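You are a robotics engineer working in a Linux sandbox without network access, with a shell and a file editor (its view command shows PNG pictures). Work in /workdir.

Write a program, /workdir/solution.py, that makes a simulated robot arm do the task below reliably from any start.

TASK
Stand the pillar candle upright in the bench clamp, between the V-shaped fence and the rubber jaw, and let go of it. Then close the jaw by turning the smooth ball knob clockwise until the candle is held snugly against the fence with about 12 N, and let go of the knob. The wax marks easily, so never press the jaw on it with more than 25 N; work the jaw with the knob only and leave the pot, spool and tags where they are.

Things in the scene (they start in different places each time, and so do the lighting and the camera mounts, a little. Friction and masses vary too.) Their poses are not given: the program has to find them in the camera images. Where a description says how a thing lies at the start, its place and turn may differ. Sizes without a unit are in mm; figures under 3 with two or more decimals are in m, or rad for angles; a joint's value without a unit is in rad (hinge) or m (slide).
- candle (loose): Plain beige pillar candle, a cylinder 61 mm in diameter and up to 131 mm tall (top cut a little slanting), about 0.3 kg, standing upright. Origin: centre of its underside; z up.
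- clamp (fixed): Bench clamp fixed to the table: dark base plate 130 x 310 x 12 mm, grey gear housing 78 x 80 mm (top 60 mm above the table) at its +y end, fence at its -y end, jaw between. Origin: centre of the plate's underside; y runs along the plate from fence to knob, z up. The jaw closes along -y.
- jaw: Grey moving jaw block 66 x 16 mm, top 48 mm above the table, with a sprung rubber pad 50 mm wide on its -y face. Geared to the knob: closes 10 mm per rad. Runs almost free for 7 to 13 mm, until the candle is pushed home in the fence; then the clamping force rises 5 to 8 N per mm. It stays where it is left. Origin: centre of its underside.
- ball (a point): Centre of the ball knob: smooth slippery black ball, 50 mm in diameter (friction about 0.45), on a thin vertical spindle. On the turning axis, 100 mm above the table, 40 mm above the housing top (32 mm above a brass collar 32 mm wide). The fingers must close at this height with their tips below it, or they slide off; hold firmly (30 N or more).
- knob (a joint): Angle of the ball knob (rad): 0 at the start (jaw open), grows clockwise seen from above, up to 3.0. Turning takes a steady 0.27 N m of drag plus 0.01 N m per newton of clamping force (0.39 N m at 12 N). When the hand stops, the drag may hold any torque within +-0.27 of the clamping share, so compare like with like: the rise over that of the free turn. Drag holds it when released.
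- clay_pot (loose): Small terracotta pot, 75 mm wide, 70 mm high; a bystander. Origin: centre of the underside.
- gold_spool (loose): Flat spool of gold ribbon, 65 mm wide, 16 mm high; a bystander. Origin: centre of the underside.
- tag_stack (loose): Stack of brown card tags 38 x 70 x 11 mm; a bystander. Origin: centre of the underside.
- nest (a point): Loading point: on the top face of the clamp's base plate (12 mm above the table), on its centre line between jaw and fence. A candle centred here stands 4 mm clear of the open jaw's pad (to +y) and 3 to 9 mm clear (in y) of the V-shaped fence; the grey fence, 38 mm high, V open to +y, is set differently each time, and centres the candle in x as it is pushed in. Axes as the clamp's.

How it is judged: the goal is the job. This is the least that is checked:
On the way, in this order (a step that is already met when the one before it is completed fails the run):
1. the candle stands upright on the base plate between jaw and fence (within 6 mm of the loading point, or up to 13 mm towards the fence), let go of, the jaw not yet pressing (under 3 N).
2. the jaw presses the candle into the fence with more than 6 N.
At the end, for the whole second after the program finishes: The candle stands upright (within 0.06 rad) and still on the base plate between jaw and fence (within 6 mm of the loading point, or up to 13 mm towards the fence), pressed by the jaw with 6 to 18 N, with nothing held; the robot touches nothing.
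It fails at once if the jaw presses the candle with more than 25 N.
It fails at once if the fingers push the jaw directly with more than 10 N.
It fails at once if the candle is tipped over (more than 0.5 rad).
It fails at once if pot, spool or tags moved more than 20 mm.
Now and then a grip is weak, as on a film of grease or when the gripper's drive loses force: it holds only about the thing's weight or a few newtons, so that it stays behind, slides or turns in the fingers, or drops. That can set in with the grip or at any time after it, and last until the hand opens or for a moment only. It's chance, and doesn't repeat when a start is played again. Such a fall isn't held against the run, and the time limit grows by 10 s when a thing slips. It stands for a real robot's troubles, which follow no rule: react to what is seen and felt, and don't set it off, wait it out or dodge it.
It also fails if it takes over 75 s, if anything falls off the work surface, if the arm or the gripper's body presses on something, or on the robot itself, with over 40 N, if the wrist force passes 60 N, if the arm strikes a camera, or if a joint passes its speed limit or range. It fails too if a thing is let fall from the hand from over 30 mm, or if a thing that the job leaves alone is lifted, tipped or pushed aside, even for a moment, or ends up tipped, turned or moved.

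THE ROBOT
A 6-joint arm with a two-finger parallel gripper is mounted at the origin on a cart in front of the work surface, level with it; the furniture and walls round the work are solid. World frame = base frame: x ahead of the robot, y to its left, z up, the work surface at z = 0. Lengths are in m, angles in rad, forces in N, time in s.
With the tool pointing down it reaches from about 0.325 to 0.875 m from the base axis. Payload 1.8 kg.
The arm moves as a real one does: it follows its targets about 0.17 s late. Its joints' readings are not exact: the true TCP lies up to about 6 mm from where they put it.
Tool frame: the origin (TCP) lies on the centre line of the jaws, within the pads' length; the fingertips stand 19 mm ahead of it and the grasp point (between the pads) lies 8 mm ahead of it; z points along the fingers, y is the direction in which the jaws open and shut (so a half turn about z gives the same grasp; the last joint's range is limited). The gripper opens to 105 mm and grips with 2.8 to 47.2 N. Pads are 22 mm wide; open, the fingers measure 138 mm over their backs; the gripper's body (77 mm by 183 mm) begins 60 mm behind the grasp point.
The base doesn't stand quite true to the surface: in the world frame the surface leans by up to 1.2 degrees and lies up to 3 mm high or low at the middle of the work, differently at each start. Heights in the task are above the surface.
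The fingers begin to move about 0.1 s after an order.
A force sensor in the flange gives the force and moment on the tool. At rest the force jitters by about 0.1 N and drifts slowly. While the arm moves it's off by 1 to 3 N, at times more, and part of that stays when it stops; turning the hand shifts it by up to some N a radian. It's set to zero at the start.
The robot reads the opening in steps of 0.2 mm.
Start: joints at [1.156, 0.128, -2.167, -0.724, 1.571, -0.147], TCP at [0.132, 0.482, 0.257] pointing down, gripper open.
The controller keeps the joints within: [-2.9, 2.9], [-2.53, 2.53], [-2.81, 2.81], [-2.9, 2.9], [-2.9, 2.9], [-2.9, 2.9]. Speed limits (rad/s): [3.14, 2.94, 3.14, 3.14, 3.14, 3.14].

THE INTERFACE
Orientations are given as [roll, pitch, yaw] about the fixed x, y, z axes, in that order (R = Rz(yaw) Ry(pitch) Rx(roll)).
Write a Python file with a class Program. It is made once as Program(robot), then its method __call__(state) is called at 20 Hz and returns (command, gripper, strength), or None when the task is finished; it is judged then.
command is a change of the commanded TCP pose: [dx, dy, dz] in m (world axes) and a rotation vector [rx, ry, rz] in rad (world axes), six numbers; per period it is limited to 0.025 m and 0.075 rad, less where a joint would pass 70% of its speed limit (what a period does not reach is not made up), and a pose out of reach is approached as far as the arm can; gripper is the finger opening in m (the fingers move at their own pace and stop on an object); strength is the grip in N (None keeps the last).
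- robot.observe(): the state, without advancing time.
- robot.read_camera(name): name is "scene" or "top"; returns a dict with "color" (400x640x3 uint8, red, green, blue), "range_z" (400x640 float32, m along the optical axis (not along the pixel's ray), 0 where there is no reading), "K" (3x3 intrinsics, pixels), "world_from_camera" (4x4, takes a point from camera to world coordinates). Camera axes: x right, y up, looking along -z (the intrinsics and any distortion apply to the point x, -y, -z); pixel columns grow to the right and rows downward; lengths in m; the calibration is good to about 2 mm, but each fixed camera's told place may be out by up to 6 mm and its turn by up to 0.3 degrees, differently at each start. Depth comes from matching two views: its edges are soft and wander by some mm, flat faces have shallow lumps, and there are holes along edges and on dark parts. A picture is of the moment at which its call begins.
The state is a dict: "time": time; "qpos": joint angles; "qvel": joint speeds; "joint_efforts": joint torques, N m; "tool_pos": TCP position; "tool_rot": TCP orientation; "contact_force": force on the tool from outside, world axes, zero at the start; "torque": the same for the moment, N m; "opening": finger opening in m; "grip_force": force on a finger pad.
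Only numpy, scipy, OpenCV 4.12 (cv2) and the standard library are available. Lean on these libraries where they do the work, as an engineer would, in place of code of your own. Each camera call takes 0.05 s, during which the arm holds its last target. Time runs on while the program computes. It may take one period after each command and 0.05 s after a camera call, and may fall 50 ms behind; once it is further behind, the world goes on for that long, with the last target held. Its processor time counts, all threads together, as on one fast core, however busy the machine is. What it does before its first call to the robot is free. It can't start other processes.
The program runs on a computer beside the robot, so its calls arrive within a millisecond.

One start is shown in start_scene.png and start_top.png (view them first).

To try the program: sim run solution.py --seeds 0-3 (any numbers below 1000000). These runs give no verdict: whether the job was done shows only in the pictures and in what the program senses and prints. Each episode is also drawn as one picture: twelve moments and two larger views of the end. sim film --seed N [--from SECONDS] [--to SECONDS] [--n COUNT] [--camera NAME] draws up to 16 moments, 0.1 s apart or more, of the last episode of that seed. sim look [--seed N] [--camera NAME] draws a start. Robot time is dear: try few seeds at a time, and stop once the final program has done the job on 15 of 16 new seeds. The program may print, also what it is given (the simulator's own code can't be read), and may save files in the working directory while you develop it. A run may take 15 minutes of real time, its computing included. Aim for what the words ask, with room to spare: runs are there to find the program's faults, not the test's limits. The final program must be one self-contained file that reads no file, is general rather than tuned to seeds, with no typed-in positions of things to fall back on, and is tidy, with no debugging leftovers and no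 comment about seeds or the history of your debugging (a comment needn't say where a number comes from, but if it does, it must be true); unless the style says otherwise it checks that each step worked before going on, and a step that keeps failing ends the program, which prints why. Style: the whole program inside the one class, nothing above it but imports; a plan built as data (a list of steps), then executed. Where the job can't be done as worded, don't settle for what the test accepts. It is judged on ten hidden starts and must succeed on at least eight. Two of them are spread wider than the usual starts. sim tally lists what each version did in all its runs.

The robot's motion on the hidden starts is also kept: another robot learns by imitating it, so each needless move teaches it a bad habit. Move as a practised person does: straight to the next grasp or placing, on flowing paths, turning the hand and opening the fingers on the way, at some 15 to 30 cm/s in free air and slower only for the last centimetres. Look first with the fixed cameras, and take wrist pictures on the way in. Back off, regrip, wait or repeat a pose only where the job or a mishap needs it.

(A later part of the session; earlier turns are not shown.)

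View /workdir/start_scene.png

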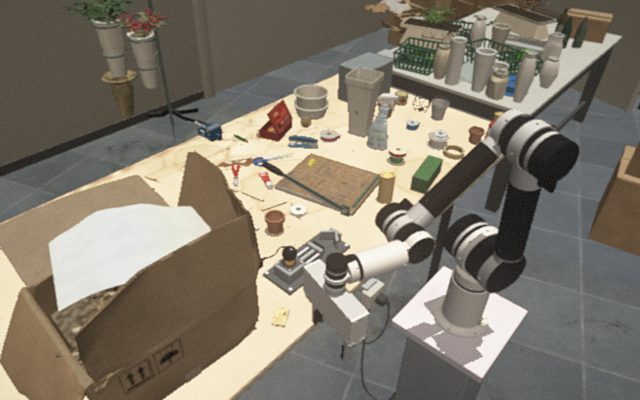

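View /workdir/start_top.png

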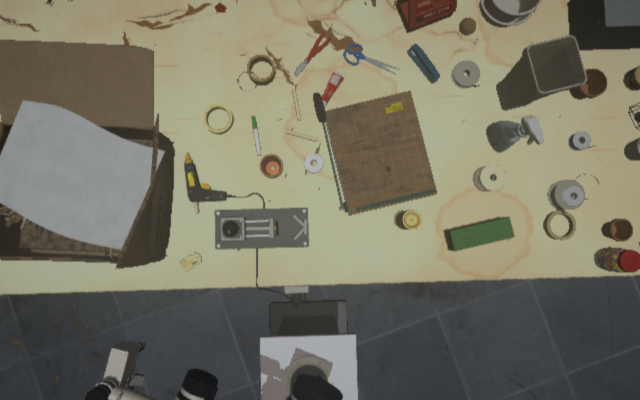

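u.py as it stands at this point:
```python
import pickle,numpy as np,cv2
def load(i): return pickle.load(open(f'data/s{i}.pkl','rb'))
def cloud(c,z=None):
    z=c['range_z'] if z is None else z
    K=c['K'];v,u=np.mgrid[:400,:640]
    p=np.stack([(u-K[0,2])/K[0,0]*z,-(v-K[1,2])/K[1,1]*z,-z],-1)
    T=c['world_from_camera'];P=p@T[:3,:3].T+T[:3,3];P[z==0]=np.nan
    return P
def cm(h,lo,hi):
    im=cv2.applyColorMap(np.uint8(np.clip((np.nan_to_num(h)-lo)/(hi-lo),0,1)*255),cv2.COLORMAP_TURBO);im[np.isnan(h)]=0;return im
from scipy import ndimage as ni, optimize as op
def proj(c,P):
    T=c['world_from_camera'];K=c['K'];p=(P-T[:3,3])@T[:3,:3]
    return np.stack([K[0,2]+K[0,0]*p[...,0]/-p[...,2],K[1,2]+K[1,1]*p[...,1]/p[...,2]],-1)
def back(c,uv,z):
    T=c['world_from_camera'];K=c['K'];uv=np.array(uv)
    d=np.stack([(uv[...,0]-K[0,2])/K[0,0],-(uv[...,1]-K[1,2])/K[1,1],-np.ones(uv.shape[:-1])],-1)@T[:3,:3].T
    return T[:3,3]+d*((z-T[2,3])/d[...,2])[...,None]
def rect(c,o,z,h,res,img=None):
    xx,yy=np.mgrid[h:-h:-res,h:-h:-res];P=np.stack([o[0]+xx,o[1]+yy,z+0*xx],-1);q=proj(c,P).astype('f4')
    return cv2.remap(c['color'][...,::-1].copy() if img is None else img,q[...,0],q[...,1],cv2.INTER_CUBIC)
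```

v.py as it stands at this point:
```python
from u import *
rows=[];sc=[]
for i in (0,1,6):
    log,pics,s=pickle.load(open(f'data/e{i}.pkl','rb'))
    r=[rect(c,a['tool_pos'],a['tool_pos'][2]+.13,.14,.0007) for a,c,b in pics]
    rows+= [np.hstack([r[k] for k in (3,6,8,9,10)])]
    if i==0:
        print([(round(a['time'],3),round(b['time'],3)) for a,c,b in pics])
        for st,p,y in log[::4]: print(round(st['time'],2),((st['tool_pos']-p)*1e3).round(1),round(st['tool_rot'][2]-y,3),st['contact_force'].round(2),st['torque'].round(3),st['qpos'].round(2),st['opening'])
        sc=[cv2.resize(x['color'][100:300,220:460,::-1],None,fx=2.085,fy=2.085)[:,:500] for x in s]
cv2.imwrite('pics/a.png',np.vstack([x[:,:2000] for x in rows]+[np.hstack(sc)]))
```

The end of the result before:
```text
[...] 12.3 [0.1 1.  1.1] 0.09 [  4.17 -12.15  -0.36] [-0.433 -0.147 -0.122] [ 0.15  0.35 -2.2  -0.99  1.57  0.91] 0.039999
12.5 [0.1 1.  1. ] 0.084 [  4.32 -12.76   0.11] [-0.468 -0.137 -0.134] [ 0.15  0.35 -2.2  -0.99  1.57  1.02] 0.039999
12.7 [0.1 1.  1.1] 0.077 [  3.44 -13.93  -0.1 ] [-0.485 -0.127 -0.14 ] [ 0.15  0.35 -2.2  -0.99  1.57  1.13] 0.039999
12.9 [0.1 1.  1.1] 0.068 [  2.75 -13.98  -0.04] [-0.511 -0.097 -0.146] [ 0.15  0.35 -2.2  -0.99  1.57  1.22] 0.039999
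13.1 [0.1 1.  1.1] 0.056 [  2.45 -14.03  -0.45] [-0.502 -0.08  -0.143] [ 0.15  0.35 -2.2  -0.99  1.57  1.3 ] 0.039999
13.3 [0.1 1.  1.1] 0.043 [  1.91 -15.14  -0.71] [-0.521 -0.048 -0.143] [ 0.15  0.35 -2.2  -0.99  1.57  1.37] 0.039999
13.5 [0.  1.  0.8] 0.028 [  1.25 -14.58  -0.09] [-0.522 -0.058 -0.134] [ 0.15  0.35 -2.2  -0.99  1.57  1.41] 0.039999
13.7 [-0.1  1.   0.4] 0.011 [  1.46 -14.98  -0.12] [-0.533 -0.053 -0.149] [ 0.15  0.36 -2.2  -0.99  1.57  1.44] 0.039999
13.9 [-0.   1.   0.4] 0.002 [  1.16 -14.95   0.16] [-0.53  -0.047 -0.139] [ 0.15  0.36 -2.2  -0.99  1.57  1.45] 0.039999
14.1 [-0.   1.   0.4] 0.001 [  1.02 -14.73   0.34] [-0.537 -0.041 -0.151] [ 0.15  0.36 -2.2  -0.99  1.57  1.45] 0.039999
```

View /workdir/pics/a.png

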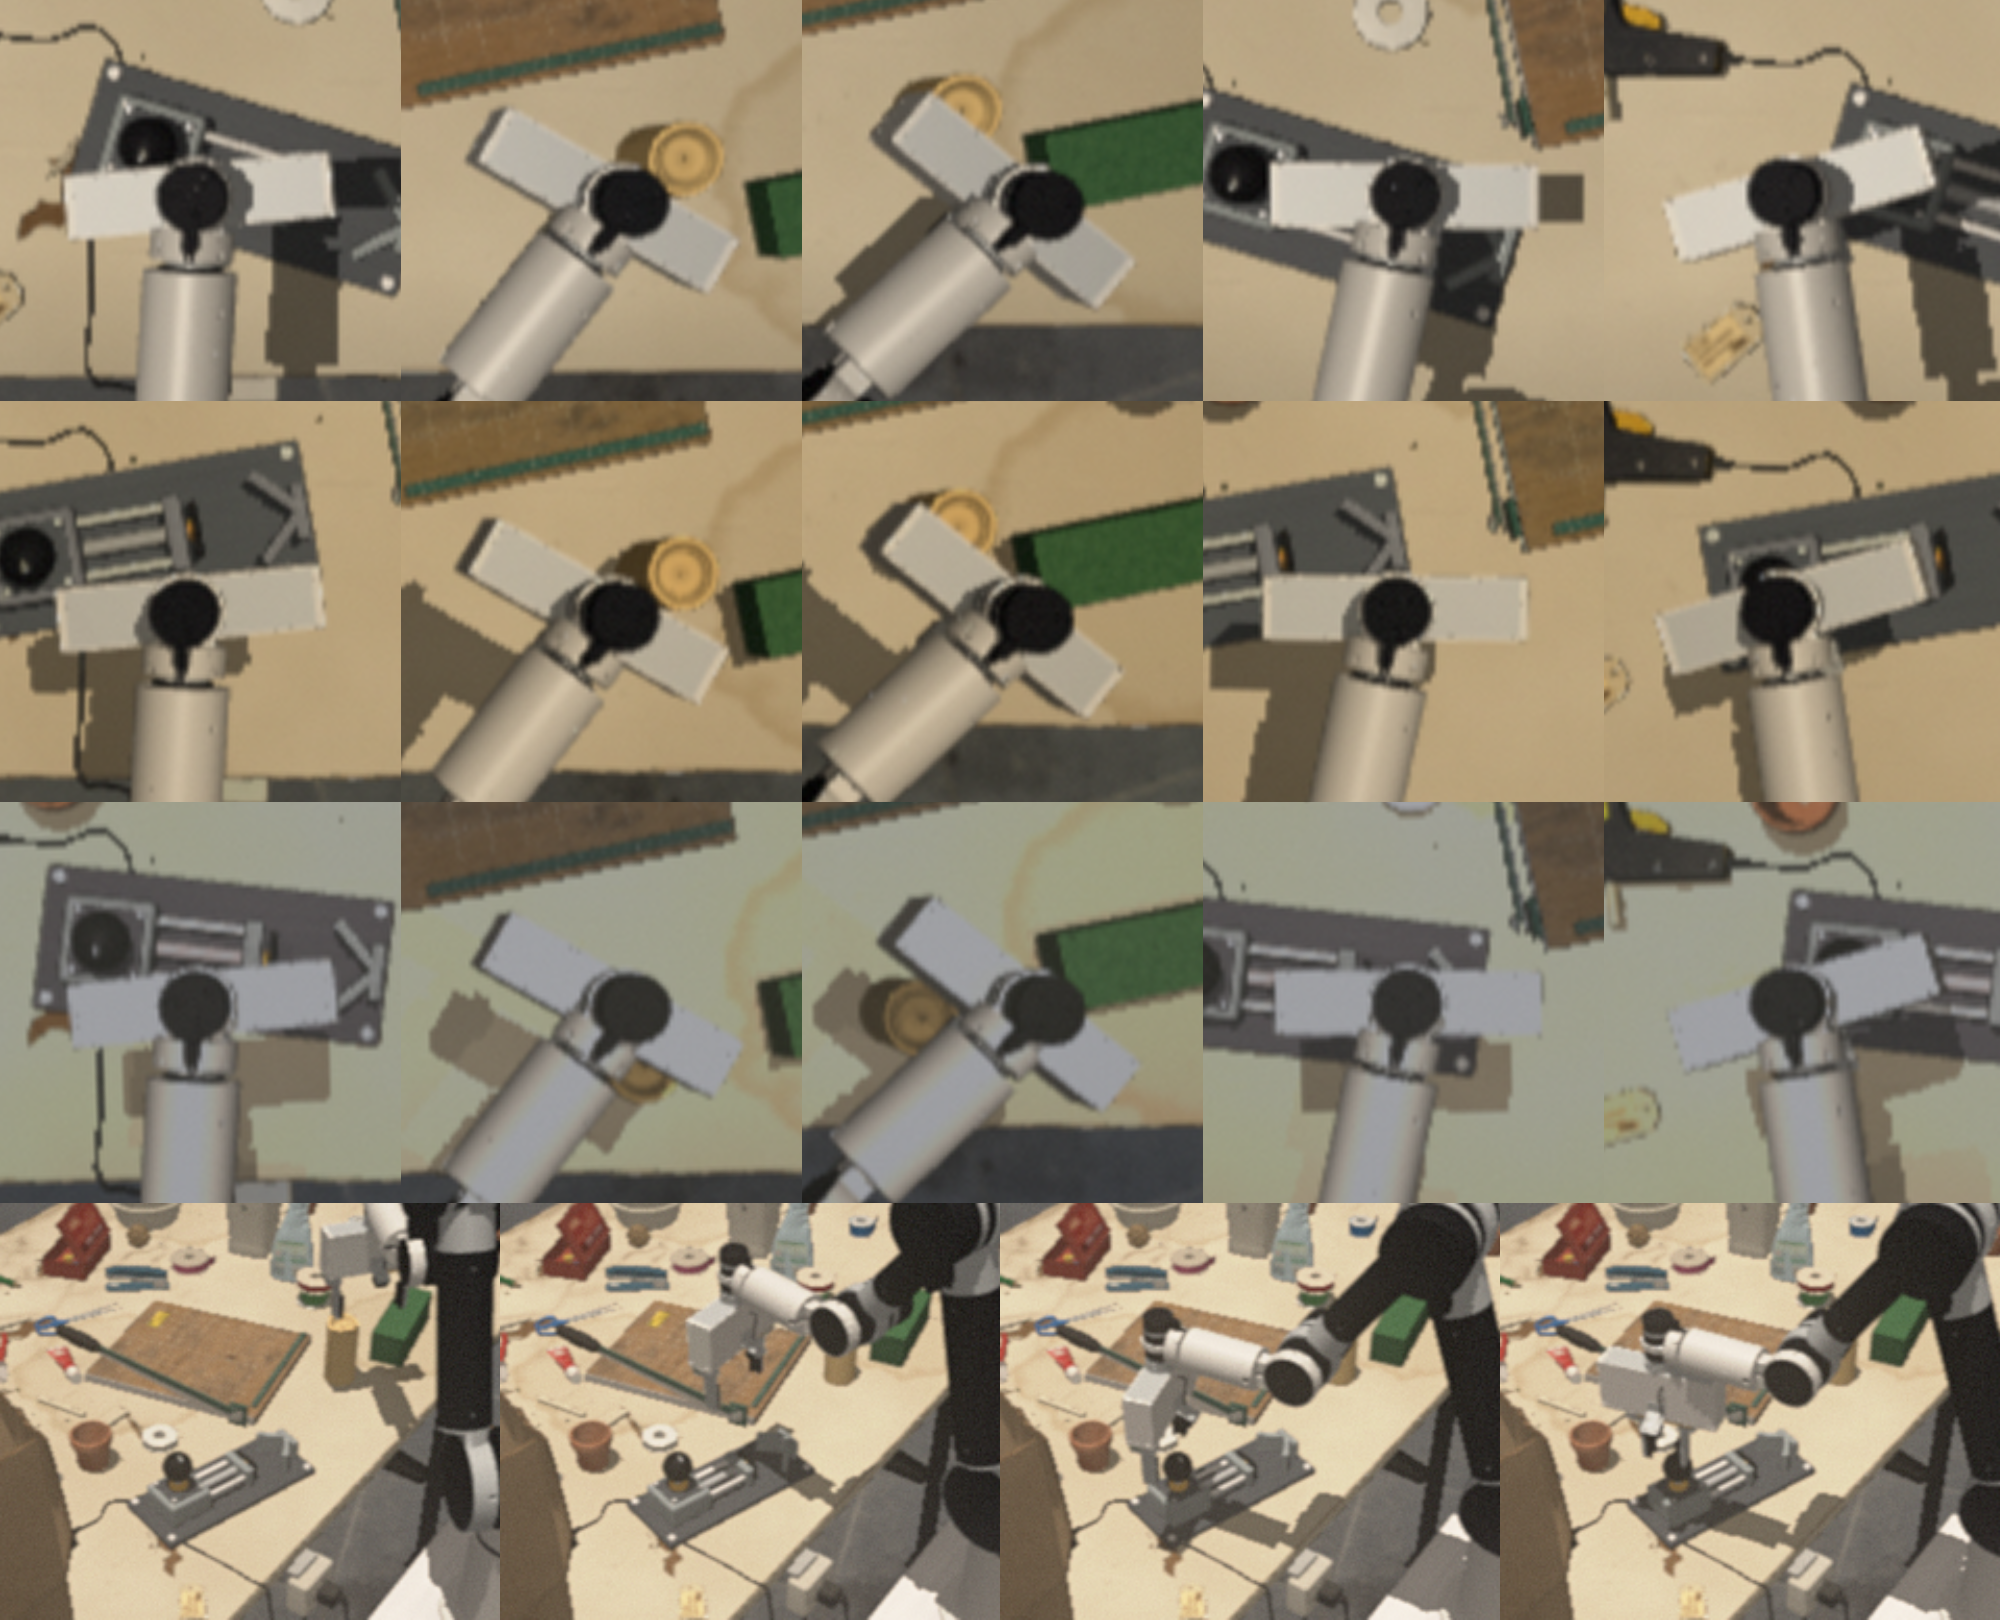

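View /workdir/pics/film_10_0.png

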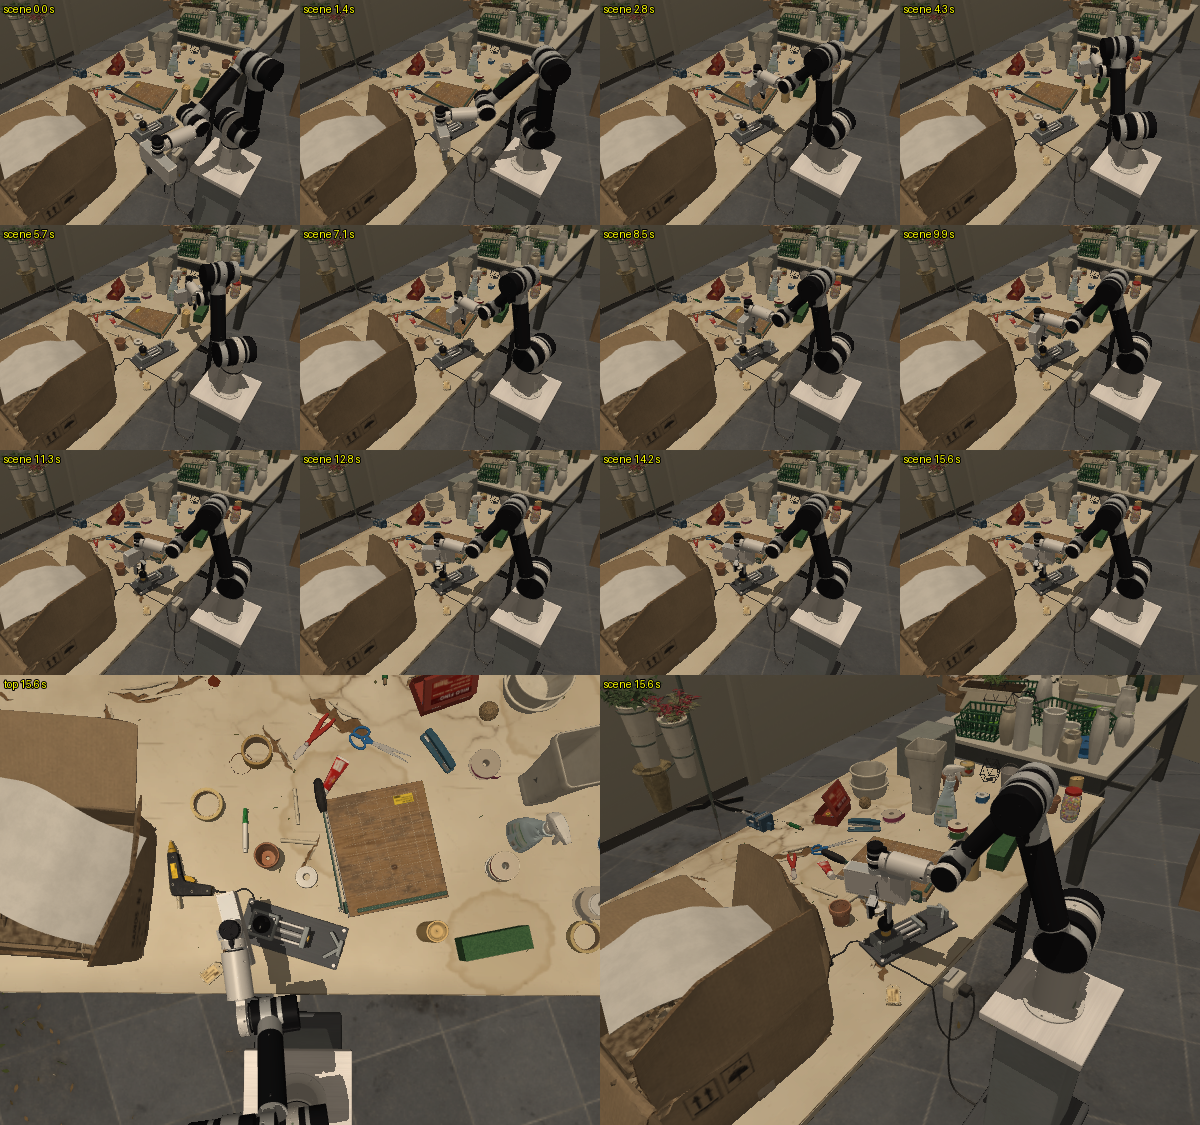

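```bash
cd /workdir; cat > v.py <<'E'
from u import *
from scipy.spatial.transform import Rotation as R
np.set_printoptions(suppress=True,linewidth=170)
H=.13
ims=[]
for i in (0,1,6):
    log,pics,s=pickle.load(open(f'data/e{i}.pkl','rb'))
    y=np.array([l[0]['tool_rot'][2] for l in log]);W=np.array([np.r_[l[0]['contact_force'],l[0]['torque']] for l in log]);t=np.array([l[0]['time'] for l in log])
    A=np.c_[np.ones(len(y)),np.cos(y),np.sin(y)];k=t<9.6
    a=np.linalg.lstsq(A[k],W[k],rcond=None)[0];r=W-A@a
    print(a.round(3),r[k].std(0).round(3),r[~k].mean(0).round(3),r[~k].std(0).round(3),sep='\n')
    print([r[(t>u)&(t<u+.5),5].mean().round(3).item() for u in np.arange(9.5,14,.5)])
    P0=cloud(pics[0][1]);zt=np.nanmedian(P0[200:270,200:440,2]);cz=pics[0][1]['world_from_camera'][2,3];sc=cz/(cz-zt)
    for a,c,b in pics[1:]:
        M=R.from_euler('xyz',a['tool_rot']).as_matrix();col=c['color'].astype('f4')
        def samp(x,y,img=col):
            x,y=np.broadcast_arrays(x,y)
            q=proj(c,a['tool_pos']+np.stack([x,y,-H+0*x],-1)@M.T).astype('f4');return cv2.remap(img,q[...,0],q[...,1],cv2.INTER_CUBIC)
        o=np.arange(-.018,.01801,.00025)[:,None]
        def prof(im): 
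            g=np.linalg.norm(ni.gaussian_filter1d(im,4,axis=0,order=1),axis=2);return np.sqrt(g).mean(1)
        yy=np.r_[np.linspace(.055,.08,12),-np.linspace(.055,.08,12)][None]
        p1,p2=prof(samp(o+.022,yy)),prof(samp(o-.022,yy));dx=o[np.argmax(p1*p2),0]
        xx=np.linspace(-.016,.016,16)[None]+dx
        p3,p4=prof(samp(xx,o+.092)),prof(samp(xx,o-.092));dy=o[np.argmax(p3*p4),0]
        def pk(p,d): m=abs(o[:,0]-d)<.004;return o[m,0][np.argmax(p[m])]
        z=samp(xx/2+dx/2,dy+np.array([[-.075],[-.065],[.065],[.075]]),cloud(c,c['range_z']*sc)[...,2].astype('f4'))
        print(i,round(a['time'],2),a['tool_pos'].round(2),round(a['tool_rot'][2],2),'off',((M@[dx,dy,0])[:2]*1e3).round(1),'W,L',round(44+1e3*(pk(p1,dx)-pk(p2,dx)),1),round(184+1e3*(pk(p3,dy)-pk(p4,dy)),1),'h',round(1e3*(np.nanmedian(z)-a['tool_pos'][2])))
E
python3 v.py
```

```text
[[-2.074 -7.379 -0.    -0.272  0.08  -0.071]
 [ 8.327  0.438  0.005  0.031 -0.303 -0.004]
 [-0.699  7.965 -0.11   0.286  0.024  0.072]]
[0.486 0.57  0.484 0.022 0.013 0.007]
[ 0.103 -0.05  -0.071 -0.    -0.003 -0.002]
[0.326 0.296 0.299 0.011 0.012 0.006]
[0.002, 0.0, 0.0, -0.002, -0.001, -0.005, -0.004, -0.007, 0.0]
0 1.5 [0.33 0.35 0.24] 0.82 off [1.3 9.4] W,L 45.8 187.2 h 151
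0 2.05 [0.42 0.21 0.24] 0.47 off [2.2 5. ] W,L 45.5 186.8 h 154
0 2.6 [0.48 0.05 0.22] 0.1 off [3.1 1.3] W,L 46.0 186.8 h 153
0 3.15 [ 0.5  -0.13  0.22] -0.24 off [ 2.3 -2.4] W,L 44.0 187.0 h 155
0 3.45 [ 0.49 -0.2   0.21] -0.39 off [ 1.9 -4.6] W,L 43.5 186.5 h 154
0 3.75 [ 0.47 -0.27  0.21] -0.51 off [ 1.3 -5.9] W,L 45.5 187.0 h 152
0 4.05 [ 0.46 -0.32  0.21] -0.61 off [ 0.6 -7.1] W,L 46.0 187.0 h 152
0 4.9 [ 0.44 -0.36  0.2 ] -0.68 off [-0. -8.] W,L 46.0 187.2 h 152
0 7.5 [ 0.5  -0.03  0.2 ] -0.0 off [ 3.5 -0.3] W,L 46.8 187.5 h 151
0 9.6 [0.5  0.15 0.18] 0.3 off [4.7 3.5] W,L 44.8 186.5 h 154
0 14.2 [0.5  0.15 0.18] -1.3 off [6.4 4.1] W,L 45.8 187.5 h 154
[[-3.439  4.26  -0.19  -0.001  0.042 -0.072]
 [-2.797 -4.02   0.184 -0.004 -0.021  0.041]
 [ 4.038 -2.836  0.131  0.011 -0.021  0.069]]
[0.486 0.56  0.573 0.022 0.011 0.008]
[ 0.154 -0.039  0.192  0.007 -0.003 -0.002]
[0.282 0.351 0.333 0.013 0.011 0.007]
[0.001, 0.001, 0.001, -0.003, -0.002, -0.003, -0.006, 0.001, -0.006]
1 1.5 [0.33 0.35 0.25] 0.82 off [-7.7 13.4] W,L 45.5 186.8 h 156
1 2.05 [0.42 0.21 0.24] 0.47 off [-6.4 10.5] W,L 46.2 186.5 h 155
1 2.6 [0.48 0.05 0.22] 0.1 off [-5.   7.3] W,L 46.0 185.8 h 156
1 3.15 [ 0.5  -0.13  0.22] -0.24 off [-5.   3.8] W,L 47.5 185.5 h 153
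1 3.45 [ 0.49 -0.2   0.21] -0.39 off [-5.   2.3] W,L 44.8 185.8 h 151
1 3.75 [ 0.47 -0.27  0.21] -0.51 off [-5.4  1.1] W,L 45.0 186.2 h 154
1 4.05 [ 0.46 -0.32  0.21] -0.61 off [-6.3  0.1] W,L 46.0 186.5 h 151
1 4.9 [ 0.44 -0.36  0.2 ] -0.68 off [-6.5 -0.5] W,L 46.0 186.2 h 151
1 7.5 [ 0.5  -0.03  0.2 ] -0.0 off [-4.5  5.8] W,L 46.0 184.5 h 153
1 9.6 [0.5  0.15 0.18] 0.3 off [-5.1  8.9] W,L 44.0 186.0 h 154
1 14.2 [0.5  0.15 0.18] -1.3 off [ 5.1 11.5] W,L 45.2 186.5 h 201
[[-1.8   -3.912  0.147 -0.141  0.085  0.13 ]
 [ 4.224 -0.776  0.01  -0.008 -0.169  0.047]
 [ 0.518  4.526 -0.026  0.159 -0.018 -0.156]]
[0.472 0.595 0.506 0.024 0.013 0.01 ]
[ 0.023 -0.341 -0.058  0.001 -0.003  0.007]
[0.341 0.257 0.26  0.014 0.012 0.01 ]
[0.013, 0.004, -0.006, -0.002, 0.009, 0.004, 0.009, 0.011, 0.017]
6 1.5 [0.33 0.35 0.24] 0.82 off [-4.4  5.2] W,L 45.5 187.5 h 152
6 2.05 [0.42 0.21 0.24] 0.47 off [-2.4  1.9] W,L 45.5 186.2 h 150
6 2.6 [0.48 0.05 0.22] 0.1 off [-1.1 -1.4] W,L 46.0 186.2 h 151
6 3.15 [ 0.5  -0.13  0.22] -0.24 off [-0.2 -5.1] W,L 45.2 186.2 h 151
6 3.45 [ 0.49 -0.2   0.21] -0.39 off [ 0.4 -7.5] W,L 45.0 186.5 h 154
6 3.75 [ 0.47 -0.27  0.21] -0.51 off [-0.5 -8.6] W,L 44.2 187.0 h 154
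6 4.05 [ 0.46 -0.32  0.21] -0.61 off [ -0.9 -10. ] W,L 45.5 187.2 h 153
6 4.9 [ 0.44 -0.36  0.2 ] -0.68 off [ -1.3 -10.8] W,L 45.2 187.2 h 154
6 7.5 [ 0.5  -0.03  0.2 ] -0.0 off [-0.  -3.2] W,L 46.2 185.5 h 155
6 9.6 [0.5  0.15 0.18] 0.3 off [0.6 0.7] W,L 44.0 185.8 h 153
6 14.2 [0.5  0.15 0.18] -1.3 off [6.1 2.2] W,L 45.0 187.2 h 214
```

```bash
cd /workdir; cat > solution.py <<'E'
import cv2
import numpy as np
from scipy import ndimage, optimize
from scipy.spatial.distance import cdist
from scipy.spatial.transform import Rotation


class Program:
    """Stands the candle in the clamp, then tightens the knob by feel.

    Places are kept as the top camera sees them. The same camera sees the back of the
    gripper on the way in, which gives the shift from those places to the arm's readings.
    """

    class Mishap(Exception):
        """A step went wrong; `resume` names the step of the plan to go on from."""

        def __init__(self, why, resume=None):
            super().__init__(why)
            self.resume = resume

    DT = 0.05
    TRIES = 4
    SPEED, ACCEL = 0.28, 0.7

    # Hand: lengths along the tool axis are from the TCP.
    GRASP_AHEAD = 0.008
    BACK_HEIGHT, BACK_HALF_WIDTH, BACK_HALF_LENGTH = 0.153, 0.0225, 0.0915
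    CANDLE_OPENING, CANDLE_GRIP = 0.090, 18.0
    BALL_OPENING, BALL_GRIP = 0.080, 42.0

    # Candle.
    RADIUS, RIM_HEIGHT, HOLD_HEIGHT, CARRY_HEIGHT = 0.0305, 0.128, 0.097, 0.070

    # Clamp, in its own frame.
    PLATE_TOP, JAW_TOP, SCREW_TOP = 0.012, 0.048, 0.014
    SCREWS = np.array([[-0.054, -0.143], [-0.054, 0.143], [0.054, -0.143], [0.054, 0.143]])
    NEST = np.array([0.0, -0.090])
    BALL, BALL_HEIGHT, BALL_WIDTH = np.array([0.0, 0.089]), 0.100, 0.050

    # Knob.
    DRAG, TORQUE_PER_N, FORCE_PER_RAD, GOAL_FORCE = 0.27, 0.01, 65.0, 12.0

    def __init__(self, robot):
        self.robot = robot
        self.plan = [
            ("look", self.look),
            ("reach candle", self.reach_candle),
            ("grip candle", self.grip_candle),
            ("carry candle", self.carry_candle),
            ("set candle down", self.set_candle_down),
            ("let go of candle", self.let_go_of_candle),
            ("reach knob", self.reach_knob),
            ("grip knob", self.grip_knob),
            ("turn knob", self.turn_knob),
            ("let go of knob", self.let_go_of_knob),
        ]
        self.runner = self.execute()
        self.state = None

    def __call__(self, state):
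        self.state = state
        return next(self.runner, None)

    def execute(self):
        """Runs the plan, going back to the step a mishap names."""
        self.sent_pos = self.state["tool_pos"].copy()
        self.sent_rot = self.rotation(self.state)
        self.goal, self.yaw = self.sent_pos.copy(), self.state["tool_rot"][2]
        self.opening, self.strength = self.state["opening"], self.CANDLE_GRIP
        self.shift, self.seen_shift, self.trim = np.zeros(3), np.zeros(3), np.zeros(3)
        self.unloaded = []
        self.bias = np.zeros((3, 6))
        self.free_torque = None
        names = [name for name, _ in self.plan]
        failures = dict.fromkeys(names, 0)
        index = 0
        while index < len(self.plan):
            name, step = self.plan[index]
            try:
                yield from step()
                index += 1
            except self.Mishap as mishap:
                failures[name] += 1
                print(f"{self.state['time']:.1f} s, {name}: {mishap}")
                if mishap.resume is None or failures[name] >= self.TRIES:
                    print(f"Giving up: '{name}' cannot be done.")
                    return
                index = names.index(mishap.resume)
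        print(f"Done: the candle is clamped with about {self.clamping:.1f} N.")

    # ------------------------------------------------------------------ steps

    def look(self):
        picture = self.robot.read_camera("top")
        self.camera, self.K = picture["world_from_camera"].copy(), picture["K"]
        self.find_table(picture)
        self.find_clamp(picture)
        self.candle = self.find_candle(picture)
        yield from ()

    def reach_candle(self):
        hold = self.above(self.candle, self.HOLD_HEIGHT + self.GRASP_AHEAD)
        over = self.above(self.candle, 0.20)
        start = self.goal
        turn = np.linspace(self.bearing(start), self.bearing(over), 9)[1:-1]
        share = np.linspace(0, 1, 9)[1:-1]
        radius = np.interp(share, [0, 1], [np.hypot(*start[:2]), np.hypot(*over[:2])])
        radius -= 0.03 * abs(turn[-1] - turn[0]) * np.sin(np.pi * share)
        arc = np.c_[radius * np.cos(turn), radius * np.sin(turn), np.interp(share, [0, 1], [start[2], over[2]])]
        self.opening = self.CANDLE_OPENING
        for left in self.travel([*arc, over, hold], self.bearing(hold), pictures=(0.40, 0.13), turn_by=0.06):
            if left > 0.06:
                self.learn_bias()
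            elif self.wrench()[2] > 8:
                raise self.Mishap("the fingers met something on the way down")
            yield self.command()
        yield from self.settle()

    def grip_candle(self):
        self.opening, self.strength = 0.0, self.CANDLE_GRIP
        self.sight_hand()
        hand = self.rotation(self.state)
        offset = hand.inv().apply(self.candle - self.state["tool_pos"] - self.seen_shift)
        self.in_hand = offset * [1, 0, 1]
        yield from self.close_on(2 * self.RADIUS, self.CANDLE_GRIP)

    def carry_candle(self):
        yaw = self.bearing(self.nest)
        to_tcp = -self.pointing_down(yaw).apply(self.in_hand)
        start = self.goal + self.CARRY_HEIGHT * self.up
        over = self.above(self.nest, self.CARRY_HEIGHT + 0.004) + to_tcp
        mouth = self.above(self.nest, self.JAW_TOP + 0.006) + to_tcp
        for left in self.travel([start, over, mouth], yaw, pictures=(0.06,), turn_by=0.04, end_speed=0.03):
            yield self.command()

    def set_candle_down(self):
        to_tcp = -self.pointing_down(self.yaw).apply(self.in_hand)
        floor = self.nest + self.PLATE_TOP * self.up + to_tcp
        forces = []
        while True:
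            height = (self.position() - floor) @ self.up
            ahead = (self.goal - floor) @ self.up
            forces.append(self.wrench()[2])
            if len(forces) > 4 and forces[-1] > np.median(forces) + 2.5:
                break
            if height < -0.012:
                raise self.Mishap("the candle never met the plate")
            speed = 0.03 if ahead > 0.02 else np.clip(5 * (ahead - 0.003), 0.012, 0.05)
            self.goal = self.goal - speed * self.DT * self.up
            yield self.command()
        self.goal = self.goal + ((self.position() - self.goal) @ self.up) * self.up
        if height > 0.01:
            raise self.Mishap("the candle met something above the plate")

    def let_go_of_candle(self):
        yield from self.open_to(self.CANDLE_OPENING)

    def reach_knob(self):
        hold = self.above(self.ball, self.BALL_HEIGHT + self.GRASP_AHEAD - 0.003)
        start, over = self.above(self.goal, 0.185), self.above(self.ball, 0.175)
        for left in self.travel([start, over, hold], self.bearing(hold) + 0.3, pictures=(0.08,), turn_by=0.04):
            if left < 0.1:
                self.opening = self.BALL_OPENING
            self.learn_bias()
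            yield self.command()
        yield from self.settle()

    def grip_knob(self):
        self.opening, self.strength = 0.0, self.BALL_GRIP
        yield from self.close_on(self.BALL_WIDTH, self.BALL_GRIP, comply=True)

    def turn_knob(self):
        start, free, recent = self.yaw, [], []
        speed = 0.0
        while True:
            turned = start - self.state["tool_rot"][2]
            torque = self.wrench()[3:] @ self.up
            recent = recent[-2:] + [torque]
            if 0.15 < turned < 0.55:
                free.append(torque)
            rise = (np.mean(recent) - np.median(free)) / self.TORQUE_PER_N if turned > 0.55 else 0.0
            self.clamping = rise + self.FORCE_PER_RAD * (start - self.yaw - turned + speed * self.DT)
            if self.clamping > self.GOAL_FORCE and rise > 6:
                break
            if turned > 1.9:
                raise self.Mishap("no rise")
            speed = min(speed + 0.15, 0.45) if rise < 3 else 0.15
            self.yaw -= speed * self.DT
            self.comply()
            yield self.command()
        for _ in range(6):
            yield self.command()

    def let_go_of_knob(self):
        yield from self.open_to(self.BALL_OPENING)
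        for _ in self.travel([self.goal + 0.07 * self.up], self.yaw):
            yield self.command()
        yield from self.settle()

    # ----------------------------------------------------------------- motion

    @staticmethod
    def rotation(state):
        return Rotation.from_euler("xyz", state["tool_rot"])

    @staticmethod
    def bearing(point):
        return np.arctan2(point[1], point[0])

    def pointing_down(self, yaw):
        lean = Rotation.from_rotvec(np.cross([0, 0, 1], self.up))
        return lean * Rotation.from_euler("xyz", [np.pi, 0, yaw])

    def position(self):
        return self.state["tool_pos"] + self.shift

    def command(self):
        """The next command towards the goal pose; a newly seen shift is blended in."""
        self.shift += np.clip(0.35 * (self.seen_shift - self.shift), -0.002, 0.002)
        move = self.goal - self.shift + self.trim - self.sent_pos
        turn = (self.pointing_down(self.yaw) * self.sent_rot.inv()).as_rotvec()
        move *= 0.024 / max(np.linalg.norm(move), 0.024)
        turn *= 0.07 / max(np.linalg.norm(turn), 0.07)
        self.sent_pos = self.sent_pos + move
        self.sent_rot = Rotation.from_rotvec(turn) * self.sent_rot
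        return np.r_[move, turn], self.opening, self.strength

    def travel(self, points, yaw, pictures=(), turn_by=0.0, end_speed=0.0):
        """Leads the goal along the points with rounded corners, yielding the length left.

        The hand is sighted at the lengths left in `pictures` and has turned by `turn_by`.
        """
        corners = np.array([self.goal, *points])
        path = [corners[:1]]
        u = np.linspace(0, 1, 25)[:, None]
        for i in range(1, len(corners) - 1):
            ends = []
            for j in (i - 1, i + 1):
                leg = corners[j] - corners[i]
                share = 0.65 if j in (0, len(corners) - 1) else 0.5
                ends.append(corners[i] + leg * min(share, 0.08 / max(np.linalg.norm(leg), 1e-6)))
            path.append((1 - u) ** 2 * ends[0] + 2 * u * (1 - u) * corners[i] + u ** 2 * ends[1])
        path = np.vstack(path + [corners[-1:]])
        along = np.r_[0, np.cumsum(np.linalg.norm(np.diff(path, axis=0), axis=1))]
        s = np.linspace(0, along[-1], int(along[-1] / 0.002) + 4)
        path = np.column_stack([np.interp(s, along, axis) for axis in path.T])
        ds = max(s[1], 1e-6)
        bend = np.linalg.norm(np.gradient(np.gradient(path, ds, axis=0), ds, axis=0), axis=1)
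        limit = np.minimum(self.SPEED ** 2, self.ACCEL / np.maximum(bend, 1e-6))
        limit[0], limit[-1] = 0.0, end_speed ** 2
        speed = np.sqrt(np.min(limit + 2 * self.ACCEL * abs(s - s[:, None]), axis=1))
        times = np.r_[0, np.cumsum(2 * ds / (speed[1:] + speed[:-1]))]
        first_yaw, pictures, clock = self.yaw, list(pictures), 0.0
        times *= max(1.0, abs(yaw - first_yaw) / times[-1])
        left = s[-1]
        while clock < times[-1]:
            clock += self.DT
            if pictures and left < pictures[0]:
                pictures.pop(0)
                self.sight_hand()
                clock += self.DT
            done = np.interp(clock, times, s)
            left = s[-1] - done
            self.goal = np.array([np.interp(done, s, axis) for axis in path.T])
            self.yaw = np.interp(done, [0, max(s[-1] - turn_by, 0.5 * s[-1])], [first_yaw, yaw])
            yield left

    def settle(self):
        """Lets the lagging arm arrive at the goal."""
        for _ in range(12):
            if np.linalg.norm(self.goal - self.position()) < 0.0025:
                return
            yield self.command()

    def comply(self):
        """Gives way to sideways force, so that the hand centres itself on the knob."""
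        force = self.wrench()[:2]
        self.goal[:2] += np.clip(2e-5 * (force - np.clip(force, -1, 1)), -0.0005, 0.0005)

    def close_on(self, width, grip, comply=False):
        for _ in range(30):
            if comply:
                self.comply()
            yield self.command()
            if abs(self.state["opening"] - width) < 0.005 and self.state["grip_force"] > 0.8 * grip:
                return
        raise self.Mishap("no firm grip")

    def open_to(self, width):
        held, self.opening = self.state["opening"], width
        for _ in range(20):
            yield self.command()
            if self.state["opening"] > min(held + 0.012, width - 0.002):
                return
        raise self.Mishap("the fingers do not open")

    # ------------------------------------------------------------------ force

    def bias_terms(self):
        yaw = self.state["tool_rot"][2]
        return np.array([1.0, np.cos(yaw), np.sin(yaw)])

    def learn_bias(self):
        """Fits how the empty hand's force and moment readings vary with its yaw."""
        self.unloaded.append(np.r_[self.bias_terms(), self.state["contact_force"], self.state["torque"]])
        samples = np.array(self.unloaded)
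        self.bias = np.linalg.lstsq(samples[:, :3], samples[:, 3:], rcond=1e-3)[0]

    def wrench(self):
        return np.r_[self.state["contact_force"], self.state["torque"]] - self.bias_terms() @ self.bias

    # ----------------------------------------------------------------- vision

    def above(self, point, height):
        """The point at `height` over the table, on the table's normal through `point`."""
        return point + (height - (point - self.table) @ self.up) * self.up

    def rays(self, pixels):
        """World directions, of unit depth, through (column, row) pixels."""
        xy = (pixels - self.K[:2, 2]) / np.diag(self.K)[:2]
        return np.stack([xy[..., 0], -xy[..., 1], -np.ones(xy.shape[:-1])], -1) @ self.camera[:3, :3].T

    def locate(self, pixels, height):
        """Where the rays through the pixels are at `height` over the table."""
        rays, eye = self.rays(pixels), self.camera[:3, 3]
        return eye + rays * ((height - (eye - self.table) @ self.up) / (rays @ self.up))[..., None]

    def project(self, points):
        local = (points - self.camera[:3, 3]) @ self.camera[:3, :3]
        return self.K[:2, 2] + np.diag(self.K)[:2] * local[..., :2] * [-1, 1] / local[..., 2:]

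    def sample(self, image, points):
        """The image's values at a two-dimensional array of world points."""
        return cv2.remap(image, self.project(points).astype(np.float32), None, cv2.INTER_CUBIC,
                         borderMode=cv2.BORDER_REPLICATE)

    def cloud(self, picture, scale):
        depth = picture["range_z"]
        pixels = np.dstack(np.meshgrid(np.arange(depth.shape[1]), np.arange(depth.shape[0])))
        return self.camera[:3, 3] + self.rays(pixels) * (scale * np.where(depth > 0, depth, np.nan))[..., None]

    def find_table(self, picture):
        """Fits the table's lean within reach, and the depth scale that puts it at z = 0."""
        points = self.cloud(picture, 1.0)[::3, ::3].reshape(-1, 3)
        points = points[(points[:, 0] > 0.25) & (np.hypot(*points.T[:2]) < 0.95) & (abs(points[:, 2]) < 0.06)]
        if len(points) < 500:
            raise self.Mishap("the table is not in view", "look")
        terms = np.c_[points[:, :2], np.ones(len(points))]
        plane = np.array([0, 0, np.median(points[:, 2])])
        for band in (0.025, 0.015, 0.01, 0.008, 0.008, 0.008):
            flat = abs(terms @ plane - points[:, 2]) < band
            plane = np.linalg.lstsq(terms[flat], points[flat, 2], rcond=None)[0]
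        self.up = np.r_[-plane[:2], 1.0] / np.linalg.norm(np.r_[plane[:2], 1.0])
        self.table = np.r_[self.camera[:2, 3], 0.0]
        self.depth_scale = self.camera[2, 3] / (self.camera[2, 3] - plane @ np.r_[self.table[:2], 1.0])

    def find_clamp(self, picture):
        """Finds the dark plate by its four bright corner screws and the black ball."""
        grey = np.log(picture["color"].astype(np.float32).mean(2) + 20)
        spots = cv2.GaussianBlur(cv2.morphologyEx(grey, cv2.MORPH_TOPHAT, np.ones((5, 5))), (0, 0), 1.0)
        pixels = np.argwhere((spots == cv2.dilate(spots, np.ones((5, 5)))) & (spots > 0.1))[:, ::-1]
        points = self.locate(pixels, self.SCREW_TOP)
        points = points[(points[:, 0] > 0.2) & (np.hypot(*points.T[:2]) < 1.0)]
        half_x, half_y = self.SCREWS[3]
        first, second = np.nonzero(abs(cdist(points, points) - 2 * half_y) < 0.006)
        if not len(first):
            raise self.Mishap("the clamp is not in view", "look")
        along = points[second] - points[first]
        along /= np.linalg.norm(along, axis=1, keepdims=True)
        axes = np.tile(np.stack([np.cross(along, self.up), along], 1), (2, 1, 1))
        sides = np.repeat([half_x, -half_x], len(first))[:, None]
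        centres = np.tile(points[first] + points[second], (2, 1)) / 2 + sides * axes[:, 0]

        def read(image, places, height=0.0):
            return self.sample(image, centres[:, None] + np.array(places) @ axes + height * self.up)

        margin = np.array([[x, y] for x in (-1, 1) for y in np.linspace(-0.11, 0.11, 8)])
        ball = self.BALL + 0.012 * np.array([[1, 0], [-1, 0], [0, 1], [0, -1]])
        plate = read(grey, margin * [0.056, 1])
        score = (2 * np.sort(read(spots, self.SCREWS))[:, :2].sum(1) - plate.std(1)
                 + np.median(read(grey, margin * [0.076, 1]) - plate, axis=1)
                 + np.clip(plate.mean(1) - read(grey, ball, self.BALL_HEIGHT - self.SCREW_TOP).mean(1), -0.5, 0.5))
        best = np.argmax(score)
        screws = centres[best] + self.SCREWS @ axes[best]
        window = np.mgrid[-8:9, -8:9].reshape(2, -1).T * 0.001
        window = window[np.hypot(*window.T) <= 0.008] @ axes[best]
        for _ in range(5):
            values = np.exp(self.sample(grey, screws[:, None] + window))
            level = (values.max(1) + np.percentile(values, 15, axis=1)) / 2
            weights = np.maximum(values - level[:, None], 1e-6)
            screws = screws + weights @ window / weights.sum(1, keepdims=True)
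        centre = screws.mean(0)
        along = self.SCREWS[:, 1] @ (screws - centre) / (4 * half_y ** 2)
        size = np.linalg.norm(along)
        frame = np.array([np.cross(along, self.up), along])
        if abs(size - 1) > 0.015 or abs(centre + self.SCREWS @ frame - screws).max() > 0.002:
            raise self.Mishap("the clamp is not in view", "look")
        # The plate's apparent size corrects the camera's height over the table.
        eye = self.camera[:3, 3].copy()
        lower = (1 - 1 / size) * ((eye - centre) @ self.up) * self.up
        self.camera[:3, 3] -= lower
        self.depth_scale /= size
        centre = self.above(eye + (centre - eye) / size, 0.0)
        self.clamp_axes = frame / size
        self.nest = centre + self.NEST @ self.clamp_axes
        self.ball = centre + self.BALL @ self.clamp_axes

    def find_candle(self, picture):
        """The foot of the candle: a free-standing top of its height with a yellowish round rim."""
        points = self.cloud(picture, self.depth_scale)
        heights = (points - self.table) @ self.up
        labels, _ = ndimage.label(cv2.morphologyEx(np.uint8(heights > 0.10), cv2.MORPH_OPEN, np.ones((3, 3))))
        found = []
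        for label, box in enumerate(ndimage.find_objects(labels), 1):
            blob = labels[box] == label
            if 100 < blob.sum() < 600 and abs(np.median(heights[box][blob]) - self.RIM_HEIGHT) < 0.022:
                guess = points[box][blob].mean(0)
                if guess[0] > 0.2 and np.hypot(*guess[:2]) < 0.88:
                    found.append(self.fit_rim(picture, self.above(guess, self.RIM_HEIGHT)))
        quality, rim = max(found, key=lambda fit: fit[0], default=(0, None))
        if quality < 0.55:
            raise self.Mishap("no standing candle is in view", "look")
        return self.above(rim, 0.0)

    def fit_rim(self, picture, guess):
        """Fits the candle's rim near `guess`: (share of it that is seen, its centre)."""
        yellow = picture["color"].astype(np.float32) @ np.float32([0.5, 0.5, -0.9])
        level = np.array([[1, 0, -self.up[0]], [0, 1, -self.up[1]]])
        angles = np.linspace(0, 2 * np.pi, 48, endpoint=False)
        spokes = np.c_[np.cos(angles), np.sin(angles)]
        centres = guess + np.mgrid[-14:15:2, -14:15:2].reshape(2, -1).T * 0.001 @ level
        inner, outer = (self.sample(yellow, centres[:, None] + (self.RADIUS + side) * spokes @ level)
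                        for side in (-0.003, 0.003))
        centre = centres[np.argmax(np.clip(inner - outer, -15, 15).sum(1))]
        radii = self.RADIUS + np.arange(-0.006, 0.006, 0.00025)
        profiles = self.sample(yellow, centre + radii[:, None, None] * spokes @ level)
        fall = -ndimage.gaussian_filter1d(profiles, 4, axis=0, order=1)
        edge = radii[fall.argmax(0), None] * spokes
        fit = optimize.least_squares(lambda c: 1000 * (np.hypot(*(edge - c[:2]).T) - c[2]),
                                     [0, 0, self.RADIUS], loss="cauchy", f_scale=0.8)
        seen = (abs(fit.fun) < 1.8) & (fall.max(0) > 0.3)
        return seen.mean() * (abs(fit.x[2] - self.RADIUS) < 0.003), centre + fit.x[:2] @ level

    def sight_hand(self):
        """Finds the edges of the gripper's back in a new top picture and updates the shift."""
        state = self.robot.observe()
        picture = self.robot.read_camera("top")
        colour = picture["color"].astype(np.float32)
        across, along, down = self.rotation(state).as_matrix().T
        back = state["tool_pos"] + self.seen_shift - self.BACK_HEIGHT * down
        span = 0.006 if self.seen_shift.any() else 0.018
        offsets = np.arange(-span, span, 0.00025)

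        def edge_pair(centre, normal, half, tangent, stations):
            strength = 1.0
            for side in (-half, half):
                strip = self.sample(colour, centre + (offsets + side)[:, None, None] * normal + stations[:, None] * tangent)
                slope = ndimage.gaussian_filter1d(strip, 4, axis=0, order=1, mode="nearest")
                strength = strength * np.sqrt(np.linalg.norm(slope, axis=2)).mean(1)
            best = np.argmax(strength)
            return offsets[best] * normal, strength[best] > 0.5 and 0 < best < len(offsets) - 1

        wings = np.linspace(0.055, 0.08, 12)
        sideways, sides_seen = edge_pair(back, across, self.BACK_HALF_WIDTH, along, np.r_[wings, -wings])
        lengthways, ends_seen = edge_pair(back + sideways, along, self.BACK_HALF_LENGTH, across,
                                          np.linspace(-0.016, 0.016, 16))
        if sides_seen and ends_seen:
            self.seen_shift = self.seen_shift + (sideways + lengthways) * [1, 1, 0]
        return picture
E
cat > off.py <<'E'
from u import *
import time,sys
from solution import Program
np.set_printoptions(suppress=True,precision=4,linewidth=170)
class Rb:
    def read_camera(s,n): return s.c
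    def observe(s): return s.st
ims=[]
for i in range(8):
    d=load(i)
    for k in range(2):
        r=Rb();r.c=d['top'][k];p=Program(r);t=time.process_time()
        o=p.fit_rim;q=[]
        def f(*a): x=o(*a);q.append(round(x[0].item(),2));return x
        p.fit_rim=f
        list(p.look());print(i,p.nest,p.candle,p.up,round(p.camera[2,3]-r.c['world_from_camera'][2,3],4),q,round(time.process_time()-t,3))
    col=np.mean([x['color'] for x in d['top']],0).astype('f4');g=col.mean(2)
    cen=p.nest-p.NEST@p.clamp_axes
    xx,yy=np.mgrid[.08:-.08:-.0005,.175:-.175:-.0005];G=np.dstack([xx,yy])@p.clamp_axes+cen
    ims.append([p.sample(g,G+z*p.up)/np.median(g[150:280,200:450]) for z in(.038,.046,.06,.1)])
    an=np.linspace(0,6.283,40);sp=np.c_[np.cos(an),np.sin(an)];rad=np.arange(.02,.029,.00025)
    pr=p.sample(g,p.ball+.1*p.up+rad[:,None,None]*sp@p.clamp_axes);e=rad[ni.gaussian_filter1d(np.log(pr+10),3,axis=0,order=1).argmax(0),None]*sp
    print('   ball',op.least_squares(lambda c:1e3*(np.hypot(*(e-c[:2]).T)-c[2]),[0,0,.025],loss='cauchy',f_scale=.5).x*1e3)
    if i in(0,1,6):
        log,pics,s=pickle.load(open(f'data/e{i}.pkl','rb'));p.seen_shift=np.zeros(3)
        for a,c,b in pics[3:-1]:
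            r.c=c;r.st=a;t=time.process_time();p.sight_hand();print('      ',a['tool_pos'],p.seen_shift*1e3,round(time.process_time()-t,3))
m=np.mean(ims,0)
print([(175-j*.5,round(m[1][np.r_[125:140,180:195],j].mean().item(),2)) for j in range(400,480,2)])
print([(175-j*.5,round(m[2][130:190,j].mean().item(),2)) for j in list(range(86,106,2))+list(range(238,256,2))])
for im in ims:
    pr=np.mean([ni.map_coordinates(im[0],[160+s*x*2+0*np.arange(580,660),np.arange(580,660)-x*2],order=1) for s in(-1,1) for x in range(14,30)],0)
    ap=175-(580+np.argmax(ni.gaussian_filter1d(pr,2,order=1)))*.5;print('apex',ap,'home',ap+43.1)
E
python3 off.py
```

```text
0 [ 0.4701 -0.0664 -0.0006] [ 0.5044 -0.3803 -0.0042] [-0.0025 -0.0116  0.9999] -0.0062 [0.0, 1.0] 0.052
0 [ 0.4701 -0.0664 -0.0006] [ 0.5043 -0.3804 -0.0041] [-0.0018 -0.0113  0.9999] -0.0062 [1.0] 0.032
   ball [ 0.9213 -0.0312 23.5626]
       [0.4799 0.0466 0.2246] [ 3.309  -0.4189  0.    ] 0.003
       [ 0.4967 -0.1251  0.2151] [1.9122 0.1823 0.    ] 0.001
       [ 0.4884 -0.2048  0.2115] [ 3.3943 -0.158   0.    ] 0.001
       [ 0.4735 -0.2711  0.2091] [2.1826 0.2377 0.    ] 0.001
       [ 0.4571 -0.321   0.2052] [1.8347 0.1748 0.    ] 0.001
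       [ 0.4404 -0.3593  0.2011] [1.2886 0.2946 0.    ] 0.001
       [ 0.5002 -0.0298  0.2012] [ 3.2884 -0.2065  0.    ] 0.001
       [0.5002 0.1502 0.181 ] [ 4.9429 -0.4806  0.    ] 0.001
1 [ 0.5396  0.0277 -0.0002] [ 0.4873 -0.383  -0.0006] [ 0.0139 -0.0028  0.9999] 0.0036 [1.0] 0.037
1 [ 0.5396  0.0277 -0.0002] [ 0.4873 -0.3829 -0.0005] [ 0.0138 -0.0024  0.9999] 0.0034 [0.06, 1.0] 0.038
   ball [-0.8867  1.8863 24.0355]
       [0.4799 0.0466 0.2246] [-4.4106  6.3381  0.    ] 0.002
       [ 0.4967 -0.1252  0.2151] [-4.8326  5.6696  0.    ] 0.001
       [ 0.4884 -0.2048  0.2115] [-4.1391  5.3839  0.    ] 0.001
       [ 0.4735 -0.2711  0.2091] [-4.3845  4.9483  0.    ] 0.001
       [ 0.4571 -0.321   0.2052] [-4.7325  4.8854  0.    ] 0.001
       [ 0.4404 -0.3593  0.2011] [-5.084  4.848  0.   ] 0.001
       [ 0.5003 -0.0298  0.2012] [-3.8334  6.0974  0.    ] 0.001
       [0.5003 0.1502 0.181 ] [-4.6238  6.1149  0.    ] 0.001
2 [ 0.4994 -0.015   0.0005] [ 0.3688 -0.2689 -0.004 ] [-0.0063 -0.0146  0.9999] -0.0028 [1.0] 0.033
2 [ 0.4994 -0.015   0.0005] [ 0.3688 -0.2689 -0.004 ] [-0.006  -0.0148  0.9999] -0.0029 [0.98] 0.028
   ball [ 0.499   0.1046 23.4399]
3 [ 0.4771 -0.0597  0.0002] [ 0.3753 -0.2888 -0.0026] [-0.0208 -0.0032  0.9998] 0.0048 [0.06, 1.0] 0.045
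3 [ 0.4771 -0.0596  0.0002] [ 0.3752 -0.2889 -0.0025] [-0.0209 -0.0027  0.9998] 0.0048 [1.0] 0.031
   ball [ 0.8122  0.1964 23.9154]
4 [ 0.501  -0.0186  0.0002] [ 0.3753 -0.2929  0.0024] [0.0117 0.0029 0.9999] 0.0013 [1.0] 0.046
4 [ 0.501  -0.0185  0.0002] [ 0.375  -0.293   0.0025] [0.0125 0.0027 0.9999] 0.0014 [0.1, 1.0] 0.039
   ball [ 0.2011  0.5862 23.649 ]
5 [ 0.4616 -0.0388  0.    ] [ 0.4817 -0.396  -0.0065] [-0.0013 -0.0184  0.9998] 0.0048 [0.96, 0.21] 0.042
5 [ 0.4616 -0.0388  0.    ] [ 0.4817 -0.3959 -0.0062] [-0.0019 -0.0174  0.9998] 0.0045 [0.12, 0.96] 0.038
   ball [ 0.7261  1.6744 23.9006]
6 [ 0.507  -0.0323 -0.0001] [ 0.4167 -0.3427  0.0004] [ 0.0098 -0.0014  1.    ] -0.0065 [0.0, 1.0] 0.04
6 [ 0.5071 -0.0323 -0.    ] [ 0.417  -0.3427  0.0004] [ 0.0075 -0.0008  1.    ] -0.0064 [0.0, 1.0] 0.036
   ball [-0.264   0.9969 24.8762]
       [0.4799 0.0466 0.2246] [-0.6678 -3.3342  0.    ] 0.002
       [ 0.4967 -0.1252  0.2151] [-0.003  -2.7254  0.    ] 0.001
       [ 0.4884 -0.2048  0.2115] [ 0.9623 -3.6638  0.    ] 0.001
       [ 0.4735 -0.2711  0.2091] [ 0.5267 -3.4184  0.    ] 0.001
       [ 0.4571 -0.3211  0.2052] [ 0.5267 -3.4184  0.    ] 0.001
       [ 0.4404 -0.3593  0.2011] [ 0.3322 -3.2613  0.    ] 0.001
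       [ 0.5002 -0.0298  0.2012] [-0.1677 -3.011   0.    ] 0.001
       [0.5002 0.1502 0.181 ] [ 0.844  -3.7452  0.    ] 0.001
7 [0.4436 0.0586 0.0011] [ 0.5079 -0.3713 -0.006 ] [-0.013  -0.0185  0.9997] 0.001 [0.98] 0.032
7 [0.4436 0.0586 0.001 ] [ 0.5085 -0.3713 -0.0056] [-0.0165 -0.0178  0.9997] 0.0007 [0.98, 0.1] 0.033
   ball [ 0.9066 -0.0038 24.0193]
[(-25.0, 0.43), (-26.0, 0.46), (-27.0, 0.52), (-28.0, 0.6), (-29.0, 0.69), (-30.0, 0.76), (-31.0, 0.81), (-32.0, 0.83), (-33.0, 0.83), (-34.0, 0.83), (-35.0, 0.83), (-36.0, 0.83), (-37.0, 0.83), (-38.0, 0.82), (-39.0, 0.8), (-40.0, 0.75), (-41.0, 0.67), (-42.0, 0.57), (-43.0, 0.48), (-44.0, 0.4), (-45.0, 0.36), (-46.0, 0.34), (-47.0, 0.32), (-48.0, 0.3), (-49.0, 0.27), (-50.0, 0.24), (-51.0, 0.22), (-52.0, 0.21), (-53.0, 0.2), (-54.0, 0.21), (-55.0, 0.23), (-56.0, 0.27), (-57.0, 0.32), (-58.0, 0.36), (-59.0, 0.39), (-60.0, 0.41), (-61.0, 0.43), (-62.0, 0.44), (-63.0, 0.45), (-64.0, 0.46)]
[(132.0, 0.47), (131.0, 0.46), (130.0, 0.47), (129.0, 0.5), (128.0, 0.55), (127.0, 0.62), (126.0, 0.68), (125.0, 0.73), (124.0, 0.74), (123.0, 0.71), (56.0, 0.72), (55.0, 0.72), (54.0, 0.7), (53.0, 0.65), (52.0, 0.58), (51.0, 0.5), (50.0, 0.42), (49.0, 0.37), (48.0, 0.35)]
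apex -138.5 home -95.4
apex -140.0 home -96.9
apex -138.5 home -95.4
apex -140.5 home -97.4
apex -141.5 home -98.4
apex -141.0 home -97.9
apex -139.5 home -96.4
apex -137.5 home -94.4
```

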